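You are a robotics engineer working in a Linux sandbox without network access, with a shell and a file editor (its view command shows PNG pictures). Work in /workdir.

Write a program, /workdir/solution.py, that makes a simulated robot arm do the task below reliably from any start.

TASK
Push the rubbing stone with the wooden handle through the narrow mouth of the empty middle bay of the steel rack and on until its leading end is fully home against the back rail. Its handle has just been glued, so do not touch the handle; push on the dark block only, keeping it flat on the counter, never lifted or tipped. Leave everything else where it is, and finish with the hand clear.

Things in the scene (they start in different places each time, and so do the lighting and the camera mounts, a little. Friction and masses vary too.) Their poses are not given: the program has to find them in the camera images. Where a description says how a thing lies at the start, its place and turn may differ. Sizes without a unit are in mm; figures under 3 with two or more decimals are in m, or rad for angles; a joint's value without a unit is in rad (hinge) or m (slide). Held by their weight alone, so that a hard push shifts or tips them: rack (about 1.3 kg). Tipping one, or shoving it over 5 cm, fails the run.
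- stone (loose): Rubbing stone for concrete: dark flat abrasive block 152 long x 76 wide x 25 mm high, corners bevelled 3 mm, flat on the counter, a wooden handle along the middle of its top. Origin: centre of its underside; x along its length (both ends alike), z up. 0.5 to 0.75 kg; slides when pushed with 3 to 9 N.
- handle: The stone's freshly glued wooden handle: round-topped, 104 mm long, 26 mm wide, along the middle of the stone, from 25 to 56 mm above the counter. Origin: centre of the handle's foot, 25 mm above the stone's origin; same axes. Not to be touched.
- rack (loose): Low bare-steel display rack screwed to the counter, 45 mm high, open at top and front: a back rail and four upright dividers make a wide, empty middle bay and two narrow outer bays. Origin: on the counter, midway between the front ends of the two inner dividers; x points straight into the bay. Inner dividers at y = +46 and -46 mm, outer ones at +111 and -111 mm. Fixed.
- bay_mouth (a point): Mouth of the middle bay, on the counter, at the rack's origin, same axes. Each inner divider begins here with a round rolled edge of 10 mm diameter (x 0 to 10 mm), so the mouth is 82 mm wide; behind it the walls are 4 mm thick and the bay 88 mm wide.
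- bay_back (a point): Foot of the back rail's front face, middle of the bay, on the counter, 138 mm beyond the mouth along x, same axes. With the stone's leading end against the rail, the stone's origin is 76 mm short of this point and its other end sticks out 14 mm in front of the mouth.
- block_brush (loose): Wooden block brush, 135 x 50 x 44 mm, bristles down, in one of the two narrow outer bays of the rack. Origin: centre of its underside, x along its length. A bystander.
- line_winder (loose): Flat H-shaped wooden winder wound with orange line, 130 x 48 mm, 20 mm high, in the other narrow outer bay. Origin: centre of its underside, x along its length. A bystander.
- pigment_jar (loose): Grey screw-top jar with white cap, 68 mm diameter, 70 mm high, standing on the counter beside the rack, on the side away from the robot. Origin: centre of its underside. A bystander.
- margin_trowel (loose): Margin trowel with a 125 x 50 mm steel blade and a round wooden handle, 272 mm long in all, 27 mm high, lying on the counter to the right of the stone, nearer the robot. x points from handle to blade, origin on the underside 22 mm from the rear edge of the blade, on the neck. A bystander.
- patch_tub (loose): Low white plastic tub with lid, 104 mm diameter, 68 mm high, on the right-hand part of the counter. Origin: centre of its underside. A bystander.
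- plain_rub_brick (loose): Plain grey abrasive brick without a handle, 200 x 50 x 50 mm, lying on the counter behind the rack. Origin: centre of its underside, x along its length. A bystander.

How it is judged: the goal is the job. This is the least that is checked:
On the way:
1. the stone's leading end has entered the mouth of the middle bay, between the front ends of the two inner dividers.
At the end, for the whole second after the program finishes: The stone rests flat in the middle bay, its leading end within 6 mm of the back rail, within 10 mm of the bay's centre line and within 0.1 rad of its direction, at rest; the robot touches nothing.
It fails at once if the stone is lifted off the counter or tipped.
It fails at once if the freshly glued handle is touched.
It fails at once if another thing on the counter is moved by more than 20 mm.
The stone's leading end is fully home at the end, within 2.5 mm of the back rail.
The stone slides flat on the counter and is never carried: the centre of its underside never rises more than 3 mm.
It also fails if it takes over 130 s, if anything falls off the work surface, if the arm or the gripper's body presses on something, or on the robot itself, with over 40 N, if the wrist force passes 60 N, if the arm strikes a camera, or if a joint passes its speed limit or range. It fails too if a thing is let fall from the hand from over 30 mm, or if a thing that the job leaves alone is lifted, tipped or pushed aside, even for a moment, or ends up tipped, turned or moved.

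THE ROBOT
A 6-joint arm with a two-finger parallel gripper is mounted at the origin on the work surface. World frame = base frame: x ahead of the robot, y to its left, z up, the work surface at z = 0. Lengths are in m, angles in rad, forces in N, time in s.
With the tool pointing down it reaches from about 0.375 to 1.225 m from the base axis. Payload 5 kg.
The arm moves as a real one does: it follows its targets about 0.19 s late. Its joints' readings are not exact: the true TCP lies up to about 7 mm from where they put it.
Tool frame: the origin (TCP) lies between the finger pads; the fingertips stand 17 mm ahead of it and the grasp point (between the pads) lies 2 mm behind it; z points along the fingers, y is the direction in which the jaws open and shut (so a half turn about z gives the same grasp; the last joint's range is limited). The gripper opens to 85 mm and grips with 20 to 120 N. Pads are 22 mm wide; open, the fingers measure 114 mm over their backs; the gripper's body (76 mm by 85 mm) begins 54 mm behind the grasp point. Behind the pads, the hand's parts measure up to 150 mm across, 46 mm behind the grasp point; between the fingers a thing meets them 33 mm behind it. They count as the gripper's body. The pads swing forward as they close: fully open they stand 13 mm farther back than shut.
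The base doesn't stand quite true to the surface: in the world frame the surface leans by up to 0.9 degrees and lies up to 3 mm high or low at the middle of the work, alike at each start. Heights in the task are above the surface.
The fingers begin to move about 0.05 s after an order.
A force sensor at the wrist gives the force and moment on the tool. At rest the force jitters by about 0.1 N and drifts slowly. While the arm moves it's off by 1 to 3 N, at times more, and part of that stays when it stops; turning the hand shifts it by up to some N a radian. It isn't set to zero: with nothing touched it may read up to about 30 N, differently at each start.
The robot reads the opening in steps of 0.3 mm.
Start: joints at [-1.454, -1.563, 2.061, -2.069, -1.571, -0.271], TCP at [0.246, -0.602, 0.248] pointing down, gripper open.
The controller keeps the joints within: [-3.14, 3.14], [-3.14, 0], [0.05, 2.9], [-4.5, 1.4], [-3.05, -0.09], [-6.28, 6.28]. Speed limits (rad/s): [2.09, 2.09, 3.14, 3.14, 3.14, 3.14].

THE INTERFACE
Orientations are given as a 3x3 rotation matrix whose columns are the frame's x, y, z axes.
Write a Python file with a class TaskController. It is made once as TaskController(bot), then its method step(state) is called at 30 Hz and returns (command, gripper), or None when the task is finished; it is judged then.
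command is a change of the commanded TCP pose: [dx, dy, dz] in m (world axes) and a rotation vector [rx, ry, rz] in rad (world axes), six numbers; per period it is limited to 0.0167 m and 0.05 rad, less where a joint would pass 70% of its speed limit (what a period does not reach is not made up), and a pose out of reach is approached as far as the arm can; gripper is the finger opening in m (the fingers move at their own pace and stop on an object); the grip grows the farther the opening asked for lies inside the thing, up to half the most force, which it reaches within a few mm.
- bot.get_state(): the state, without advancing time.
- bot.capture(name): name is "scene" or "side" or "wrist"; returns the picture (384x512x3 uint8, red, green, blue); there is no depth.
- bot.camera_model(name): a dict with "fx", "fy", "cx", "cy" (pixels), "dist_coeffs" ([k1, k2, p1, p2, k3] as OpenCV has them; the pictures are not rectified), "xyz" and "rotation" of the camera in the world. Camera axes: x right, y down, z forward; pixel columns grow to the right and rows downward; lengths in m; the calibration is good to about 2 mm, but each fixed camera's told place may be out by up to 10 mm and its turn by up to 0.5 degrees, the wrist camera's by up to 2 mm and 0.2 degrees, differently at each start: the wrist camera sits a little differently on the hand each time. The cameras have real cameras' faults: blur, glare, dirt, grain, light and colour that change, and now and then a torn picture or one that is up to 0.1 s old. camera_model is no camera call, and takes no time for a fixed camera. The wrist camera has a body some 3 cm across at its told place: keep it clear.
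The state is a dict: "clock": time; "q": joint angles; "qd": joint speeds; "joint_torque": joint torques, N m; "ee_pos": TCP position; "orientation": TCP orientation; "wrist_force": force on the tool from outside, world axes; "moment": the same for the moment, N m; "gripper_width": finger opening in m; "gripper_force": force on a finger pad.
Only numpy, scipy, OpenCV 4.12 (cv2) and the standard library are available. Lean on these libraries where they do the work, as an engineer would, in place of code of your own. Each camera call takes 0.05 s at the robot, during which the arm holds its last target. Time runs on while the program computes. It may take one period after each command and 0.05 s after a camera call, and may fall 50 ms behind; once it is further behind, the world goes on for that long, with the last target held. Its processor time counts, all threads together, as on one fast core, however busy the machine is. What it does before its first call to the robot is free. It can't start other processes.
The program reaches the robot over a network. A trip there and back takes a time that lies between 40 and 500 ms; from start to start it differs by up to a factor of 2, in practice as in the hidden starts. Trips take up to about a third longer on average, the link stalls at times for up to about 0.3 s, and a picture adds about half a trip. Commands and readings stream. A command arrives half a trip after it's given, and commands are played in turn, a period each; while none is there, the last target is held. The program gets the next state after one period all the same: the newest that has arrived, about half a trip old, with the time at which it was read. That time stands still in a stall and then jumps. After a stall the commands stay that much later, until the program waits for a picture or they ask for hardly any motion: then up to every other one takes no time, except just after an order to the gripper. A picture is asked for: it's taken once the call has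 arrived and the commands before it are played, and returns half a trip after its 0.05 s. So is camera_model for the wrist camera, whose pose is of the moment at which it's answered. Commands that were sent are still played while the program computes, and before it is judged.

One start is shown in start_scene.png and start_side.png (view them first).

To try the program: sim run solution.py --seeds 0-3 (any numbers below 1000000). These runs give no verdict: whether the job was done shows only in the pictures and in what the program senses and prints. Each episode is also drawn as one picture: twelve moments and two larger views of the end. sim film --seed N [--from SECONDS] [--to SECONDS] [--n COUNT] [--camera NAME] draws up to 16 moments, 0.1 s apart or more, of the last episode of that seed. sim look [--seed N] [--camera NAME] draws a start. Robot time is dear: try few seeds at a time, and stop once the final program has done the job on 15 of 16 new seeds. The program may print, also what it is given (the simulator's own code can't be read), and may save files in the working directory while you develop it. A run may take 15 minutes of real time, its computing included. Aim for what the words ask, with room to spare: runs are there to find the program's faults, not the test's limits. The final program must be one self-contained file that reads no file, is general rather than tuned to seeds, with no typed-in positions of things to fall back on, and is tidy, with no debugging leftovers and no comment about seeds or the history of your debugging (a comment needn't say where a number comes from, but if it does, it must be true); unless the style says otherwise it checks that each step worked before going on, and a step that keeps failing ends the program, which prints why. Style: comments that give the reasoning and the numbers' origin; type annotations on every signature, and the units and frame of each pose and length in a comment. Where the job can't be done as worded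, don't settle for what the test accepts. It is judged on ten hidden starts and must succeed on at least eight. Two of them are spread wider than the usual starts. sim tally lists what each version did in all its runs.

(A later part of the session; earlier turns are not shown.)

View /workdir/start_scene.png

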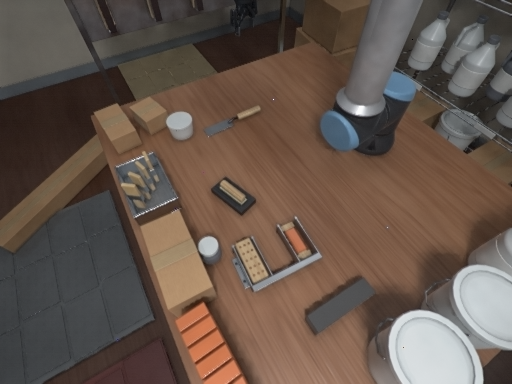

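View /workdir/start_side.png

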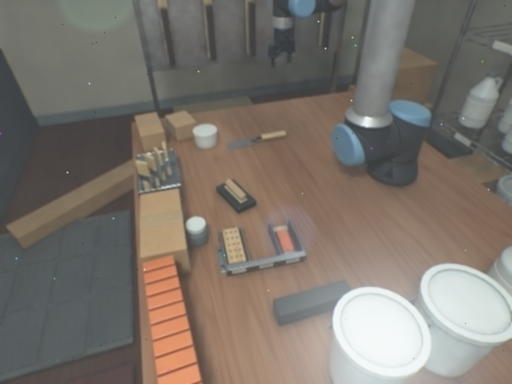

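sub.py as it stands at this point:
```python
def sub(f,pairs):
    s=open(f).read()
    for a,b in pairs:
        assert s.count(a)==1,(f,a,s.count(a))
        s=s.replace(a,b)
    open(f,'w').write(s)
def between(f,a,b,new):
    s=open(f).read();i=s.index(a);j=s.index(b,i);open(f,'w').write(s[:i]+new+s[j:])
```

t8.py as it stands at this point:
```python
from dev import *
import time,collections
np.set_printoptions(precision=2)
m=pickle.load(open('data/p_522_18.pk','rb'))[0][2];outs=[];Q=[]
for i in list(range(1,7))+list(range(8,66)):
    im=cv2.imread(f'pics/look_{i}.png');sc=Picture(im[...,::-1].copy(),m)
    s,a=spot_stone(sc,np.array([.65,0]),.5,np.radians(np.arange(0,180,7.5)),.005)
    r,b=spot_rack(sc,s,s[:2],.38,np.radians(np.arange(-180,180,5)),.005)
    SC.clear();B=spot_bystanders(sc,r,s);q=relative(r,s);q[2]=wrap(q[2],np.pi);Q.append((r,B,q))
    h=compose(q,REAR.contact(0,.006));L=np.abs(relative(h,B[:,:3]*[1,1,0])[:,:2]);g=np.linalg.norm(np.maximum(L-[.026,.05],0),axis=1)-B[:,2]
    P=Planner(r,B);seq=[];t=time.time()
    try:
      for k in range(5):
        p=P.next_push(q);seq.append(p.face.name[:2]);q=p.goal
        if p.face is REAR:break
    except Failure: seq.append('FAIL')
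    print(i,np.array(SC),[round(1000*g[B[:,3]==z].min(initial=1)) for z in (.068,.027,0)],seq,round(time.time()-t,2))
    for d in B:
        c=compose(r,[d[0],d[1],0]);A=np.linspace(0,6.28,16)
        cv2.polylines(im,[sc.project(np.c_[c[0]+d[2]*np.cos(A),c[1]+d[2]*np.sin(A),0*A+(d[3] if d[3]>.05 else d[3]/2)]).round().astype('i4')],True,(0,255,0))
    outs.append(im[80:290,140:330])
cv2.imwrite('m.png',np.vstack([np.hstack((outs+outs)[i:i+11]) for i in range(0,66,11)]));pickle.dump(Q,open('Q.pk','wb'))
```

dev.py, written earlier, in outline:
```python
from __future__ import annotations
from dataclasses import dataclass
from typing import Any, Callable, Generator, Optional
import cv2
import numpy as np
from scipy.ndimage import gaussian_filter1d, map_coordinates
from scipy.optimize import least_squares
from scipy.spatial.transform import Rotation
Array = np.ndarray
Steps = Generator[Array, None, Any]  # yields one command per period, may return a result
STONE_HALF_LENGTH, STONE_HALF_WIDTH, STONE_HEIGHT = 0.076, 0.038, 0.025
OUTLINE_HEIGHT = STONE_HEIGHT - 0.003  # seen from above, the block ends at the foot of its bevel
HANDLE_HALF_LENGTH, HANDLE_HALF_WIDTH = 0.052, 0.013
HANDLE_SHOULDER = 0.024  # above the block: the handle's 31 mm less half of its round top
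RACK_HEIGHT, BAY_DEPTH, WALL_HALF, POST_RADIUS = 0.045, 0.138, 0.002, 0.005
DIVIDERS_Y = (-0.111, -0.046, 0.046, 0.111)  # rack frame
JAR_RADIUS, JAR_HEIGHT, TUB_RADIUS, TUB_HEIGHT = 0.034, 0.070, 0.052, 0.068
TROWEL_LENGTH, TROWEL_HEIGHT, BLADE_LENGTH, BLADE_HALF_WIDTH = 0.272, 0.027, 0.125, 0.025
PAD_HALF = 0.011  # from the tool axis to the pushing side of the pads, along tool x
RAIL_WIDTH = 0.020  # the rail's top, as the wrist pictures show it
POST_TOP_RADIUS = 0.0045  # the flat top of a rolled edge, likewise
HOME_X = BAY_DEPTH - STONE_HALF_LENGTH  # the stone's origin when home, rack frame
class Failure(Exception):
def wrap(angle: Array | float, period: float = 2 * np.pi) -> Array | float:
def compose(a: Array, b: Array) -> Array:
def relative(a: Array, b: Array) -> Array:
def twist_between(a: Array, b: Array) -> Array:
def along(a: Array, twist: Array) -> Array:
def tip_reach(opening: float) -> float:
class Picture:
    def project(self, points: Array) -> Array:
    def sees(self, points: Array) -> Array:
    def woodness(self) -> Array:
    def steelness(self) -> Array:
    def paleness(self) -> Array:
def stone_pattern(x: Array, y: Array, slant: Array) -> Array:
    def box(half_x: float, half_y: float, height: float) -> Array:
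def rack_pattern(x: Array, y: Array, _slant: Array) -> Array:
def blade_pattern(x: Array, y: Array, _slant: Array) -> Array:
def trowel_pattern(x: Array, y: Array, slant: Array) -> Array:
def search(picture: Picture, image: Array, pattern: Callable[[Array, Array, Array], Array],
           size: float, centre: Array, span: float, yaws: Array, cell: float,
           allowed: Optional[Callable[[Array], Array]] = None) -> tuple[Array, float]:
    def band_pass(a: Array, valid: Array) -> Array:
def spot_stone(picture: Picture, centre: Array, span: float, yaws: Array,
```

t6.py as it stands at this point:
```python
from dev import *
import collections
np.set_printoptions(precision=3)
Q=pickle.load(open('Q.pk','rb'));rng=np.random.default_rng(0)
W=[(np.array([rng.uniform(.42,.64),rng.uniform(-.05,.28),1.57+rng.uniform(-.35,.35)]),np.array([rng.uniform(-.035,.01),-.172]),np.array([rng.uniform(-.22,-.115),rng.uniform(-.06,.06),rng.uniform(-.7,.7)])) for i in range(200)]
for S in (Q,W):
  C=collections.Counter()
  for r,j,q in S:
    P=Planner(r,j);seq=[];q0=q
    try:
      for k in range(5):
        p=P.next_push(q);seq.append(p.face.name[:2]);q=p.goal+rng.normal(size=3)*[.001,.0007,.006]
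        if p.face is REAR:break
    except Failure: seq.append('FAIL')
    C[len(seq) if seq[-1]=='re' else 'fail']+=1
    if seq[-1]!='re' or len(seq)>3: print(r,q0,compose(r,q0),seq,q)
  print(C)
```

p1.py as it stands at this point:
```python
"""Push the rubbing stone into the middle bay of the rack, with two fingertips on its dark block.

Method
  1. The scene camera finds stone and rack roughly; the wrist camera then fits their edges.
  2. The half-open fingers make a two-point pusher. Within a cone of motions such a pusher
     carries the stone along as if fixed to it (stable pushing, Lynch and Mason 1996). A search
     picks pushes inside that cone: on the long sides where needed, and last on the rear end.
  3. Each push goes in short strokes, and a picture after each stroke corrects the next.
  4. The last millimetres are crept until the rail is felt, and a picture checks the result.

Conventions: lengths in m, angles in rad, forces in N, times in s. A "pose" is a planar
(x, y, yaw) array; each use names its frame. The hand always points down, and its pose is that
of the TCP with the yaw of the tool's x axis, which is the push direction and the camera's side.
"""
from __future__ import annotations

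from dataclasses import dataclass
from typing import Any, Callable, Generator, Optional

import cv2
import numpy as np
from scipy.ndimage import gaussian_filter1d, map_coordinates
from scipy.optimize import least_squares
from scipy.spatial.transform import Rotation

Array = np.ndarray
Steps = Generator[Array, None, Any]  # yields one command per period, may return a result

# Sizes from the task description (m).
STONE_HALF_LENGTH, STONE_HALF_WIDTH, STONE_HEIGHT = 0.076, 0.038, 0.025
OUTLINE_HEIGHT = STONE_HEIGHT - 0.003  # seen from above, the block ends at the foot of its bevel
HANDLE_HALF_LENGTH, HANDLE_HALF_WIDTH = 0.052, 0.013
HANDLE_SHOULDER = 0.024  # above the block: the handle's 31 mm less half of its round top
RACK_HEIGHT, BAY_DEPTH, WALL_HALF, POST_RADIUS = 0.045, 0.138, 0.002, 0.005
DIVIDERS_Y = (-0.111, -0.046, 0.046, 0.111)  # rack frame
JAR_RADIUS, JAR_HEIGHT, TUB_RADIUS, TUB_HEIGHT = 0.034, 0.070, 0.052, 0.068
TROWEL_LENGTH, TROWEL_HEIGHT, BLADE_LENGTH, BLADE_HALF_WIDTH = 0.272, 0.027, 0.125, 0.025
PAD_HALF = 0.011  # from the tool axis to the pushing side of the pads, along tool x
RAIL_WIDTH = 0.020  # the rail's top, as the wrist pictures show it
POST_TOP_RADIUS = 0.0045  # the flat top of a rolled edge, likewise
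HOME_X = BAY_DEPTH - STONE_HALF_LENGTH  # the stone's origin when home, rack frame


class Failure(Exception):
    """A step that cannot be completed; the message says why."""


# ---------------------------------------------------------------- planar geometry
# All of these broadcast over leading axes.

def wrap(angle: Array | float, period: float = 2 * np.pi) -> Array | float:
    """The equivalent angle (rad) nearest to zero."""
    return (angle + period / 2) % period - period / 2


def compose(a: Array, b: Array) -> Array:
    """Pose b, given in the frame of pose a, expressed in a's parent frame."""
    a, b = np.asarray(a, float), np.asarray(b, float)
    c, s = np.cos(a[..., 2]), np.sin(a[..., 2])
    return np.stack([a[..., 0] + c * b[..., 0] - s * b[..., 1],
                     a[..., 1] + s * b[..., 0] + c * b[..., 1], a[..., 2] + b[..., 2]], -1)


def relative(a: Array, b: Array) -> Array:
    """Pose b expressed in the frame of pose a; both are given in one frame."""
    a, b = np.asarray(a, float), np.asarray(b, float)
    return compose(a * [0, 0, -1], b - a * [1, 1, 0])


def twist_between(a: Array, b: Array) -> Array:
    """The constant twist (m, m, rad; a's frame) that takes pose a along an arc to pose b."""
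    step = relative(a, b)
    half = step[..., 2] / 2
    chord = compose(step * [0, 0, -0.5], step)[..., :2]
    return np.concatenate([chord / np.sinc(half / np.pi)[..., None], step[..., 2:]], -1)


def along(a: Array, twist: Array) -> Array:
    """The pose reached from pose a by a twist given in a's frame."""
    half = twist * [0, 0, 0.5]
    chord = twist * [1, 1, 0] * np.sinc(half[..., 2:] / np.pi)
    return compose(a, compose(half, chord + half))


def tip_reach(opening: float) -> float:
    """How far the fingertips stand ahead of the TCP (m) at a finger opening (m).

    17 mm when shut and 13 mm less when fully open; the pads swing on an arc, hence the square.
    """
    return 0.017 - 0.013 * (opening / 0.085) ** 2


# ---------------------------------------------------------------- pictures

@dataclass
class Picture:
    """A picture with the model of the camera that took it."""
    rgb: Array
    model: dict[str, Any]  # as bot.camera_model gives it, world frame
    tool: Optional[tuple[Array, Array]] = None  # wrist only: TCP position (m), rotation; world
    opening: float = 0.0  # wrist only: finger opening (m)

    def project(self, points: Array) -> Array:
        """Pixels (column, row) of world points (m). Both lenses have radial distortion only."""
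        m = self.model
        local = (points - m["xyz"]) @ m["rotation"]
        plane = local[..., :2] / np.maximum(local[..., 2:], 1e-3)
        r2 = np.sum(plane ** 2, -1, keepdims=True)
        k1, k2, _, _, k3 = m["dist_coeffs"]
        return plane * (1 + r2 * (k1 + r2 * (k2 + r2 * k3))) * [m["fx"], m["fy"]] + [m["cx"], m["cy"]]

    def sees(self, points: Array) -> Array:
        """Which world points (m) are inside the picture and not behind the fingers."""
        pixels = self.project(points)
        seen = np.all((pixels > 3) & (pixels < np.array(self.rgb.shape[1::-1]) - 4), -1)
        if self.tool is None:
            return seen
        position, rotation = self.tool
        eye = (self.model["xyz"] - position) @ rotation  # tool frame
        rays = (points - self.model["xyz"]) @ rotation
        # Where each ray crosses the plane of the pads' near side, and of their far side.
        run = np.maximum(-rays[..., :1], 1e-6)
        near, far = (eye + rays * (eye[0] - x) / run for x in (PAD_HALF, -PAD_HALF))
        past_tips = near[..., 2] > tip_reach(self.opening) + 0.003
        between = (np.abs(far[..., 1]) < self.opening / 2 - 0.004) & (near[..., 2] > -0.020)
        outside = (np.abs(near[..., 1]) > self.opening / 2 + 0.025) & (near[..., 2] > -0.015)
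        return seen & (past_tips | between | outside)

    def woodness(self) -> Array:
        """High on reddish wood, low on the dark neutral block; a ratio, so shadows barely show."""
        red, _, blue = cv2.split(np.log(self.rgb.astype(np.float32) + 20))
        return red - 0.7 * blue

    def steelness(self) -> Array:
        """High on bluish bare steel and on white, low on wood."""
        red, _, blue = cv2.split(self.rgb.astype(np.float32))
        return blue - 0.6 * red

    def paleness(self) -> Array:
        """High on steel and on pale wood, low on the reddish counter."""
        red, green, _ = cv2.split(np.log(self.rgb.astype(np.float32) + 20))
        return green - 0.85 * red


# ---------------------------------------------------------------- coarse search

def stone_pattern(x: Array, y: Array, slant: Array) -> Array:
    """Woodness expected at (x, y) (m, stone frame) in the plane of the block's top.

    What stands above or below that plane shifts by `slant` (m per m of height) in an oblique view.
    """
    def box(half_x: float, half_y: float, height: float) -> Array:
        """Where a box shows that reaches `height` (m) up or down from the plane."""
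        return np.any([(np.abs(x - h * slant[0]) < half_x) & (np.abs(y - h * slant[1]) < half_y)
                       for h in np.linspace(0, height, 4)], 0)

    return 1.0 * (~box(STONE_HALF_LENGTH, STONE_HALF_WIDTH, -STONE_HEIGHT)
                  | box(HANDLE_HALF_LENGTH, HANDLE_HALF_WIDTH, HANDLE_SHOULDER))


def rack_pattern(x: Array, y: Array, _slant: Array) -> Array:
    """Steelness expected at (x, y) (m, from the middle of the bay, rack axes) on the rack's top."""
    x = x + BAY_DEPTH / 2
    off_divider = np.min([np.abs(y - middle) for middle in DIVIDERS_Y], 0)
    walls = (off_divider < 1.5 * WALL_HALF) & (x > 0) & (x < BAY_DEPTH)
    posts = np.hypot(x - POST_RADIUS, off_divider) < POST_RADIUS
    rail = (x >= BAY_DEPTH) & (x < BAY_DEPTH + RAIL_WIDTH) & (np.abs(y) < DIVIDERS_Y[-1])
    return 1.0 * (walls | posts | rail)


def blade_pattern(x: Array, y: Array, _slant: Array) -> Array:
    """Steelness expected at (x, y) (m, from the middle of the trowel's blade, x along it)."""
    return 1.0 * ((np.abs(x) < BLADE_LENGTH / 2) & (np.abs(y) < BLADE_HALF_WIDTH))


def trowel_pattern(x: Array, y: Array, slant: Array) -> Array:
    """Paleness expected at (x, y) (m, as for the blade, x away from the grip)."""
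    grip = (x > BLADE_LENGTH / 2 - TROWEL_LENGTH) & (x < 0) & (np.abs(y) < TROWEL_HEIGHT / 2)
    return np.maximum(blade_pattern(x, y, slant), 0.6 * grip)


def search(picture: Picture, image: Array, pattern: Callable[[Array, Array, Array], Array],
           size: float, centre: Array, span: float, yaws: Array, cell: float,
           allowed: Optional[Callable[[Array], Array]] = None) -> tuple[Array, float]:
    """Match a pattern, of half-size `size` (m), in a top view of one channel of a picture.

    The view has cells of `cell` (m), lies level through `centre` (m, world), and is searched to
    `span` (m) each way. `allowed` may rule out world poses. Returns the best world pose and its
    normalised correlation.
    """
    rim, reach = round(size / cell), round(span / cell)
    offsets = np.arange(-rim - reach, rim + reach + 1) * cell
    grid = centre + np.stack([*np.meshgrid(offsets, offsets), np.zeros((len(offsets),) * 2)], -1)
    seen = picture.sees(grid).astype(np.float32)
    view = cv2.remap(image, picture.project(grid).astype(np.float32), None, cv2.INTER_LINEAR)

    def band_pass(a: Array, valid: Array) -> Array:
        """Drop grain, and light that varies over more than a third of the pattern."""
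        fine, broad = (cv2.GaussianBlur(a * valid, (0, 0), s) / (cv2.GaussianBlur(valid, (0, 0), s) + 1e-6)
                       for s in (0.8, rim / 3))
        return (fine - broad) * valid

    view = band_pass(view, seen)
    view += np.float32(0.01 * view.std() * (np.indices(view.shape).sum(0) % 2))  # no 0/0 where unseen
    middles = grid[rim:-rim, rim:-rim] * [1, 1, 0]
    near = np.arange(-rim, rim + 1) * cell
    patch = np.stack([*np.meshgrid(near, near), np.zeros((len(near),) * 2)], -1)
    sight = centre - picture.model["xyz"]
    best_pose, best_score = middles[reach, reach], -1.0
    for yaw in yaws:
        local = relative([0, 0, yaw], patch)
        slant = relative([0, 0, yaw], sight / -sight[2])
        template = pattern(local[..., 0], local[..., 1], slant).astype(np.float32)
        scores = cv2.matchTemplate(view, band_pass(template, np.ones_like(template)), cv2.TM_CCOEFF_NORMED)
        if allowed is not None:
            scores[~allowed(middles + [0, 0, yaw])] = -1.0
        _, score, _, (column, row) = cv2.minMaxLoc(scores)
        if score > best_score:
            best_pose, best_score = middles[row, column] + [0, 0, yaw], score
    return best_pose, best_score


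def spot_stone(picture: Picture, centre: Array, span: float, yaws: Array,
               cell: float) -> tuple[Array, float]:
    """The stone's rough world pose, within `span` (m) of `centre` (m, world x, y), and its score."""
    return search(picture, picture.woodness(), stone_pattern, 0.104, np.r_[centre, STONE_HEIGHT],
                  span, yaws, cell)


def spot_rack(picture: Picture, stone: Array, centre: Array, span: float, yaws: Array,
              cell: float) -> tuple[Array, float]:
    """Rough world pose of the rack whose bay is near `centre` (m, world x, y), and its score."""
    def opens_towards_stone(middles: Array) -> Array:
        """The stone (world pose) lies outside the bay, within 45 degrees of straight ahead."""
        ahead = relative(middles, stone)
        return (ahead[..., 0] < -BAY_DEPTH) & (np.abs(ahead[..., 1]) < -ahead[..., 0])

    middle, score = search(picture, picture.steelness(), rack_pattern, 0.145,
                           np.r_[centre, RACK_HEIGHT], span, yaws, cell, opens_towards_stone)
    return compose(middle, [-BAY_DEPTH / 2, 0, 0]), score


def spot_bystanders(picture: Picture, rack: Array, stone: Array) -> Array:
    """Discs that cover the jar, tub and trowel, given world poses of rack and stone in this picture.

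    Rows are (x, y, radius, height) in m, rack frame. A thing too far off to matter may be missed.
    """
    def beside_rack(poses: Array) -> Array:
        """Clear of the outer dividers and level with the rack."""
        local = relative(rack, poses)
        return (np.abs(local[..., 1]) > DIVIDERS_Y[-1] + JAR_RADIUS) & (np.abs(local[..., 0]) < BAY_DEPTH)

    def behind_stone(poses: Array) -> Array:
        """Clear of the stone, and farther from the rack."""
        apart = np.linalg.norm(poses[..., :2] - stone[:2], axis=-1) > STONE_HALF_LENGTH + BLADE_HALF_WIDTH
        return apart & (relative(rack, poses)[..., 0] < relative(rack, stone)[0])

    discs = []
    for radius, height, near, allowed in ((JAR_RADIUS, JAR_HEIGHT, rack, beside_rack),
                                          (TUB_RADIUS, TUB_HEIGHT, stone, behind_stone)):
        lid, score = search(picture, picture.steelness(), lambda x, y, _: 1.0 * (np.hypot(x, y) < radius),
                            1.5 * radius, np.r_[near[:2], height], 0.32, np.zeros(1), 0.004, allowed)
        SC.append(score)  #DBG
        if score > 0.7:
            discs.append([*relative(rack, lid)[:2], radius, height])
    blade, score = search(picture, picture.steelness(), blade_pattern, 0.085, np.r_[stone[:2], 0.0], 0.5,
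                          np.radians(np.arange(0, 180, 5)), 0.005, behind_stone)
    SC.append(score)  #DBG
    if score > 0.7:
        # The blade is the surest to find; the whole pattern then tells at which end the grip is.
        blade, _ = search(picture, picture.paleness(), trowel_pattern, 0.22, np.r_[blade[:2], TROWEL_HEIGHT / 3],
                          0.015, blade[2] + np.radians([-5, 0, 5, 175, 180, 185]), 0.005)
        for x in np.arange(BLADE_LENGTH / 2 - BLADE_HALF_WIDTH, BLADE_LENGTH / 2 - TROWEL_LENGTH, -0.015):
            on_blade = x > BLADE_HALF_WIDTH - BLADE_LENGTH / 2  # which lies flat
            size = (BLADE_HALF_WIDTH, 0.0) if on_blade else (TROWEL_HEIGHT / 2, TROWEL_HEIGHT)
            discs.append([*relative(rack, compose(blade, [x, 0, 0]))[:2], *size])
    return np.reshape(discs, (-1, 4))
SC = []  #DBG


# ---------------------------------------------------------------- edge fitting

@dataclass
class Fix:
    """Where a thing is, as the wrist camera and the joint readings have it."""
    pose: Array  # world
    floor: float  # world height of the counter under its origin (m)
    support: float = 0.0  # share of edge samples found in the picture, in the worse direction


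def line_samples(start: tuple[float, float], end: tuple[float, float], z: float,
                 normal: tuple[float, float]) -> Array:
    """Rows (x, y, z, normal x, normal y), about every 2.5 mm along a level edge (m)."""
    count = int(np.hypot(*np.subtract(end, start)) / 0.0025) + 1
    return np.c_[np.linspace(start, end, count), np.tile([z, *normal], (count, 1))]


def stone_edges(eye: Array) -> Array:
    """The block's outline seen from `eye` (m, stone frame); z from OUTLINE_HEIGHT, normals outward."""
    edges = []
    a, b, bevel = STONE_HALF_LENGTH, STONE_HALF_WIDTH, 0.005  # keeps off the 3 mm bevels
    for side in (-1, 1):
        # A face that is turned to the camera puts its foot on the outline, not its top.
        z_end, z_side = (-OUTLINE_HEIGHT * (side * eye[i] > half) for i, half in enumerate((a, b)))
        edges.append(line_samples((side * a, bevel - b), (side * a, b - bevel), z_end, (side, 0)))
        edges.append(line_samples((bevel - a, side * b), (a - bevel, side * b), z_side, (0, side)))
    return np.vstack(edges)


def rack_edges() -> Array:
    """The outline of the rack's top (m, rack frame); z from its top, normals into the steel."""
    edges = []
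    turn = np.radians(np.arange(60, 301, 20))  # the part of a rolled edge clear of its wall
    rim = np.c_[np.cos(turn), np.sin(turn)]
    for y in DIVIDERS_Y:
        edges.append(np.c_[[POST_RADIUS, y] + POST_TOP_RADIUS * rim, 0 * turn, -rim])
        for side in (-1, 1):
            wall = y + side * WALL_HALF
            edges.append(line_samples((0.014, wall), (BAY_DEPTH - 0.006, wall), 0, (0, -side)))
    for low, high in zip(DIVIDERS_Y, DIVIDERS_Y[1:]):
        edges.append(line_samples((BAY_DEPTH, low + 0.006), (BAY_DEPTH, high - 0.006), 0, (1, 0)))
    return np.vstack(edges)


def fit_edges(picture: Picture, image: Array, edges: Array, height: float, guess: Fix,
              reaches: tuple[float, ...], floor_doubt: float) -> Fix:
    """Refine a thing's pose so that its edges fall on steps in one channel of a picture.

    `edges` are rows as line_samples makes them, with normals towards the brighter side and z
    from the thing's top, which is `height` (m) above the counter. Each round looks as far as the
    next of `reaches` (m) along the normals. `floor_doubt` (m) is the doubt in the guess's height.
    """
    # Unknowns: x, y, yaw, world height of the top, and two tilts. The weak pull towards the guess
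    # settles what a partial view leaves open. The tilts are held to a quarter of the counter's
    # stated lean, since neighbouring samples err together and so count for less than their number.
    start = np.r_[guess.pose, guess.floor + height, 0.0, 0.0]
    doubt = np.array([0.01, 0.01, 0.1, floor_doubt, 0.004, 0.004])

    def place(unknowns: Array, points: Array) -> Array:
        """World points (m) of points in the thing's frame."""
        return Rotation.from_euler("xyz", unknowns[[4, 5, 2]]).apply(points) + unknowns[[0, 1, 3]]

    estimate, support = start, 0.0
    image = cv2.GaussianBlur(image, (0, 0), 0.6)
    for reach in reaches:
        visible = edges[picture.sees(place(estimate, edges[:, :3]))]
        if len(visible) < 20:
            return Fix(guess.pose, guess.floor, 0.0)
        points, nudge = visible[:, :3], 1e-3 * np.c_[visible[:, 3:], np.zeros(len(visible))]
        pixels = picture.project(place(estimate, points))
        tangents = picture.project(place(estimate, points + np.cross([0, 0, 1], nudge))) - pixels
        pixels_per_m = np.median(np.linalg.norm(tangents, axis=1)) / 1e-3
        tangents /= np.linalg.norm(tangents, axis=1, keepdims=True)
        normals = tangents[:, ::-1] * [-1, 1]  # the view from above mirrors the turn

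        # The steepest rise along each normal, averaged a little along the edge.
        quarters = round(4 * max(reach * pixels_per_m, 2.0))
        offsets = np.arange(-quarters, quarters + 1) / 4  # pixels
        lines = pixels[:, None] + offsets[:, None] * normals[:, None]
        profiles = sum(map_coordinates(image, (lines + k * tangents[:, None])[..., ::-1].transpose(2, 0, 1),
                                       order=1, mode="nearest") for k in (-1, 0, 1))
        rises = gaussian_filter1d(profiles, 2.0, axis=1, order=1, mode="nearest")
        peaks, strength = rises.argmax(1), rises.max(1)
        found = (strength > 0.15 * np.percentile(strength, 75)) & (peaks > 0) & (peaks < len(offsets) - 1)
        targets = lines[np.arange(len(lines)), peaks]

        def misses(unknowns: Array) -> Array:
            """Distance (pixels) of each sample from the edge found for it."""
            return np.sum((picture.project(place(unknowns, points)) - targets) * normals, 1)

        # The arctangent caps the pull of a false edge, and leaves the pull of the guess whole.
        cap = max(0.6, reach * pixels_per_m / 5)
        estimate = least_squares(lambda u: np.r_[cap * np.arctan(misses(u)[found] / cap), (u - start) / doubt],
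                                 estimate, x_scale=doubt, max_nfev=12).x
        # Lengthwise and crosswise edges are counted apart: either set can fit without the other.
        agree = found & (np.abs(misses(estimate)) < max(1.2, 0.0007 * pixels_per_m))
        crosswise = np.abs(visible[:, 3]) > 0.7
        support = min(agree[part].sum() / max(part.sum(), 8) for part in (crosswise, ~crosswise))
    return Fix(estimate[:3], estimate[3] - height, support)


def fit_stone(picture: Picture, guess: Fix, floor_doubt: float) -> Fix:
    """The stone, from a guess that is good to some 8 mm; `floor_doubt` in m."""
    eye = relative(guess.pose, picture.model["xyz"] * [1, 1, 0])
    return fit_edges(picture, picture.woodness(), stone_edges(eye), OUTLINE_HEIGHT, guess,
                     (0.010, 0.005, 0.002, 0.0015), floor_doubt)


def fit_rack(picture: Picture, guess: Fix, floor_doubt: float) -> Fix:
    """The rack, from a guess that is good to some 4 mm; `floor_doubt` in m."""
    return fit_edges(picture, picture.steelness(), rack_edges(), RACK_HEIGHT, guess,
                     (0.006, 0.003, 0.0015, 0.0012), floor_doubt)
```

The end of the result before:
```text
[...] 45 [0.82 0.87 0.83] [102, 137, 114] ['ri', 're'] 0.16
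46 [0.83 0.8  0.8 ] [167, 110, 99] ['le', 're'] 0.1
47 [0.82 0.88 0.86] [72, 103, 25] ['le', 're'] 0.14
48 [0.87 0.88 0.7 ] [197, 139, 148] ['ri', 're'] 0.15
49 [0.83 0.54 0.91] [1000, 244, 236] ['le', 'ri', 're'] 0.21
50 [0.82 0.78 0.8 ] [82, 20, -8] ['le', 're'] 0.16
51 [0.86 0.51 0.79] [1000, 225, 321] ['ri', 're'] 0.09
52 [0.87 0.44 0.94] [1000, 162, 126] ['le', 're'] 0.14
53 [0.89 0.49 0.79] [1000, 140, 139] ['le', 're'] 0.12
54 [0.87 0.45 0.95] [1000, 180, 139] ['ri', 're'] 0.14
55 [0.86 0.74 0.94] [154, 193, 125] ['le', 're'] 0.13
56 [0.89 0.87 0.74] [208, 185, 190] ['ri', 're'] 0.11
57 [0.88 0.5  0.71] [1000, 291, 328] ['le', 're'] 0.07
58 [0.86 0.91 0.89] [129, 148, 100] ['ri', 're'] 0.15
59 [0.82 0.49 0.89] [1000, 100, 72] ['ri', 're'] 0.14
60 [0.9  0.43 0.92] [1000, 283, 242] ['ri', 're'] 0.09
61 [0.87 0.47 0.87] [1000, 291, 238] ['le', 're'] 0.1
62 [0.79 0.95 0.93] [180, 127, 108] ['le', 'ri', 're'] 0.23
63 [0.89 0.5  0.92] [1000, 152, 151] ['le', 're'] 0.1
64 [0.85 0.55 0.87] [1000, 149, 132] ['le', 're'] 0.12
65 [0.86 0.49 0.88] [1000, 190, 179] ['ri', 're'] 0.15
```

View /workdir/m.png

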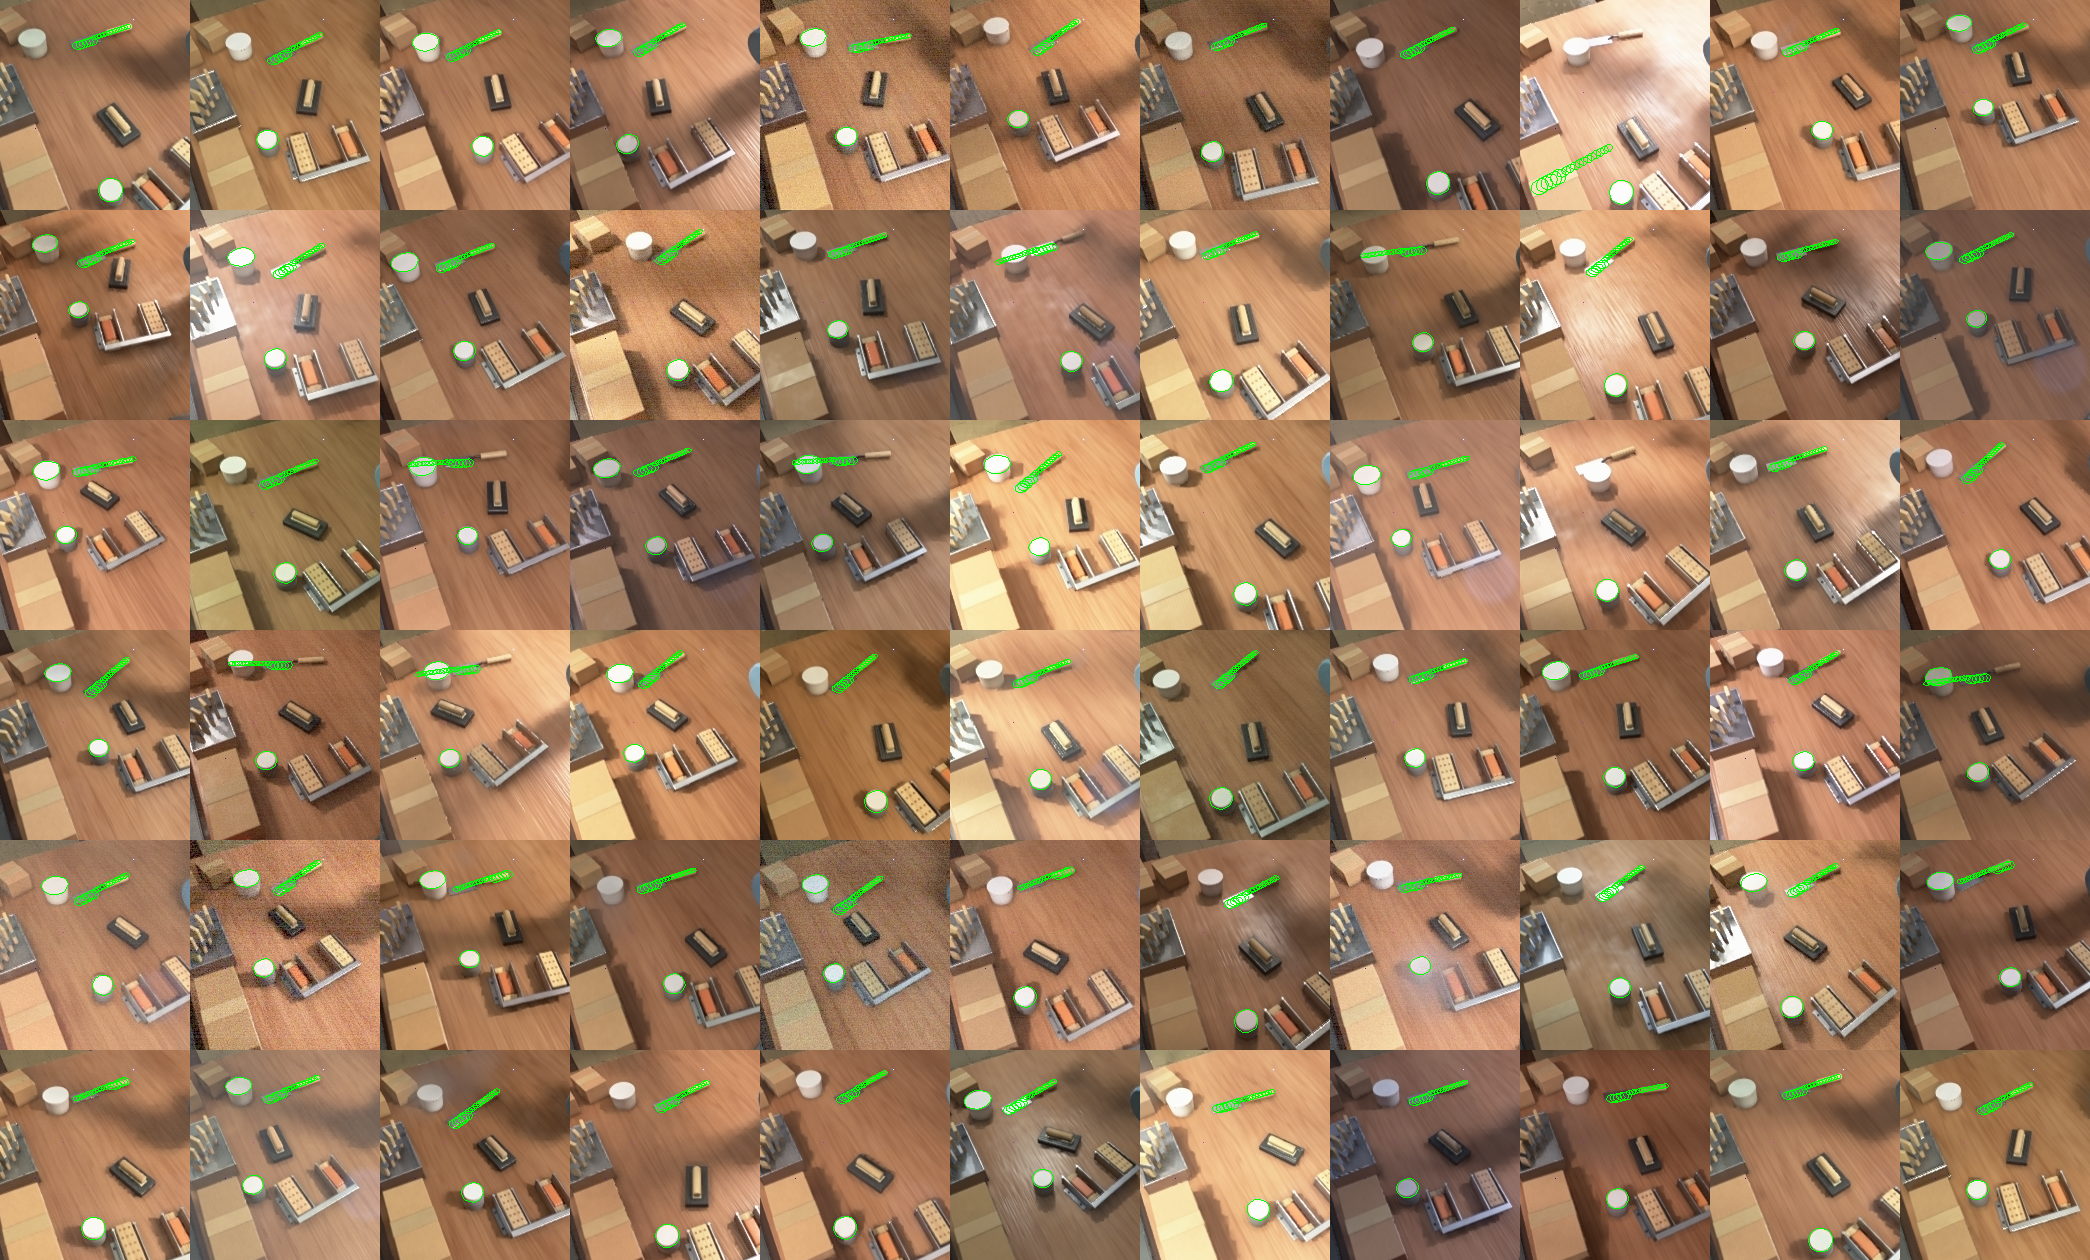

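```bash
cd /workdir; python3 - <<'E'
from sub import *
between('p1.py','    def paleness','# ---------------------------------------------------------------- coarse','''    def yellowness(self) -> Array:
        """High on pale wood; lower on the reddish counter, on steel and on white."""
        red, green, blue = cv2.split(np.log(self.rgb.astype(np.float32) + 20))
        return green - 0.5 * red - 0.4 * blue


''')
between('p1.py','def trowel_pattern','def search','''def grip_pattern(x: Array, y: Array, _slant: Array) -> Array:
    """Yellowness expected at (x, y) (m, as for the blade, x away from the trowel's grip)."""
    return 1.0 * ((x > BLADE_LENGTH / 2 - TROWEL_LENGTH) & (x < -BLADE_LENGTH / 2 - NECK_LENGTH)
                  & (np.abs(y) < TROWEL_HEIGHT / 2))


''')
between('p1.py','        # The blade is the surest','        for x in np.arange(BLADE','''        # The blade is the surest to find; the grip then lies at one of its ends.
        blade, _ = search(picture, picture.yellowness(), grip_pattern, 0.22, np.r_[blade[:2], TROWEL_HEIGHT / 2],
                          0.01, blade[2] + np.radians([-5, 0, 5, 175, 180, 185]), 0.005)
''')
between('p1.py','        """Clear of the stone, and farther','    discs = []','''        """Farther from the rack than the stone's rear end."""
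        return relative(rack, poses)[..., 0] < relative(rack, stone)[0] - STONE_HALF_LENGTH

''')
sub('p1.py',[('POST_TOP_RADIUS = 0.0045',"NECK_LENGTH = 0.035  # between the trowel's blade and grip, likewise\nPOST_TOP_RADIUS = 0.0045")])
E
cat p1.py p2.py p3.py > dev.py; python3 t8.py | awk '{print}' | grep -E "FAIL|'.*'.*'.*'.*'.*'"; cat > t6.py <<'E'
from dev import *
import collections
np.set_printoptions(precision=3)
Q=pickle.load(open('Q.pk','rb'));rng=np.random.default_rng(0)
W=[(r,B,q+rng.uniform(-1,1,3)*[.015,.02,.15]) for r,B,q in Q*3]
for S in (Q,W):
  C=collections.Counter()
  for r,j,q in S:
    P=Planner(r,j);seq=[];q0=q
    try:
      for k in range(5):
        p=P.next_push(q);seq.append(p.face.name[:2]);q=p.goal+rng.normal(size=3)*[.0005,.0005,.003]
        if p.face is REAR:break
    except Failure: seq.append('FAIL')
    C[len(seq) if seq[-1]=='re' else 'fail']+=1
    if seq[-1]!='re' or len(seq)>3: print(r,q0,compose(r,q0),seq,q)
  print(C)
E
python3 t6.py
```

View /workdir/m.png

```text
2 [0.85 0.6  0.89] [1000, 120, 108] ['ri', 'le', 're'] 0.28
29 [0.82 0.72 0.9 ] [215, 129, 119] ['ri', 'le', 're'] 0.3
38 [0.87 0.84 0.73] [84, 117, 79] ['le', 'ri', 're'] 0.26
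49 [0.83 0.54 0.91] [1000, 247, 243] ['le', 'ri', 're'] 0.24
62 [0.79 0.95 0.93] [180, 128, 107] ['le', 'ri', 're'] 0.22
Counter({2: 50, 1: 9, 3: 5})
[0.443 0.147 1.396] [-0.183  0.014  0.328] [ 0.397 -0.03   1.724] ['ri', 'FAIL'] [-0.192  0.05  -0.003]
Counter({2: 142, 1: 30, 3: 19, 'fail': 1})
```

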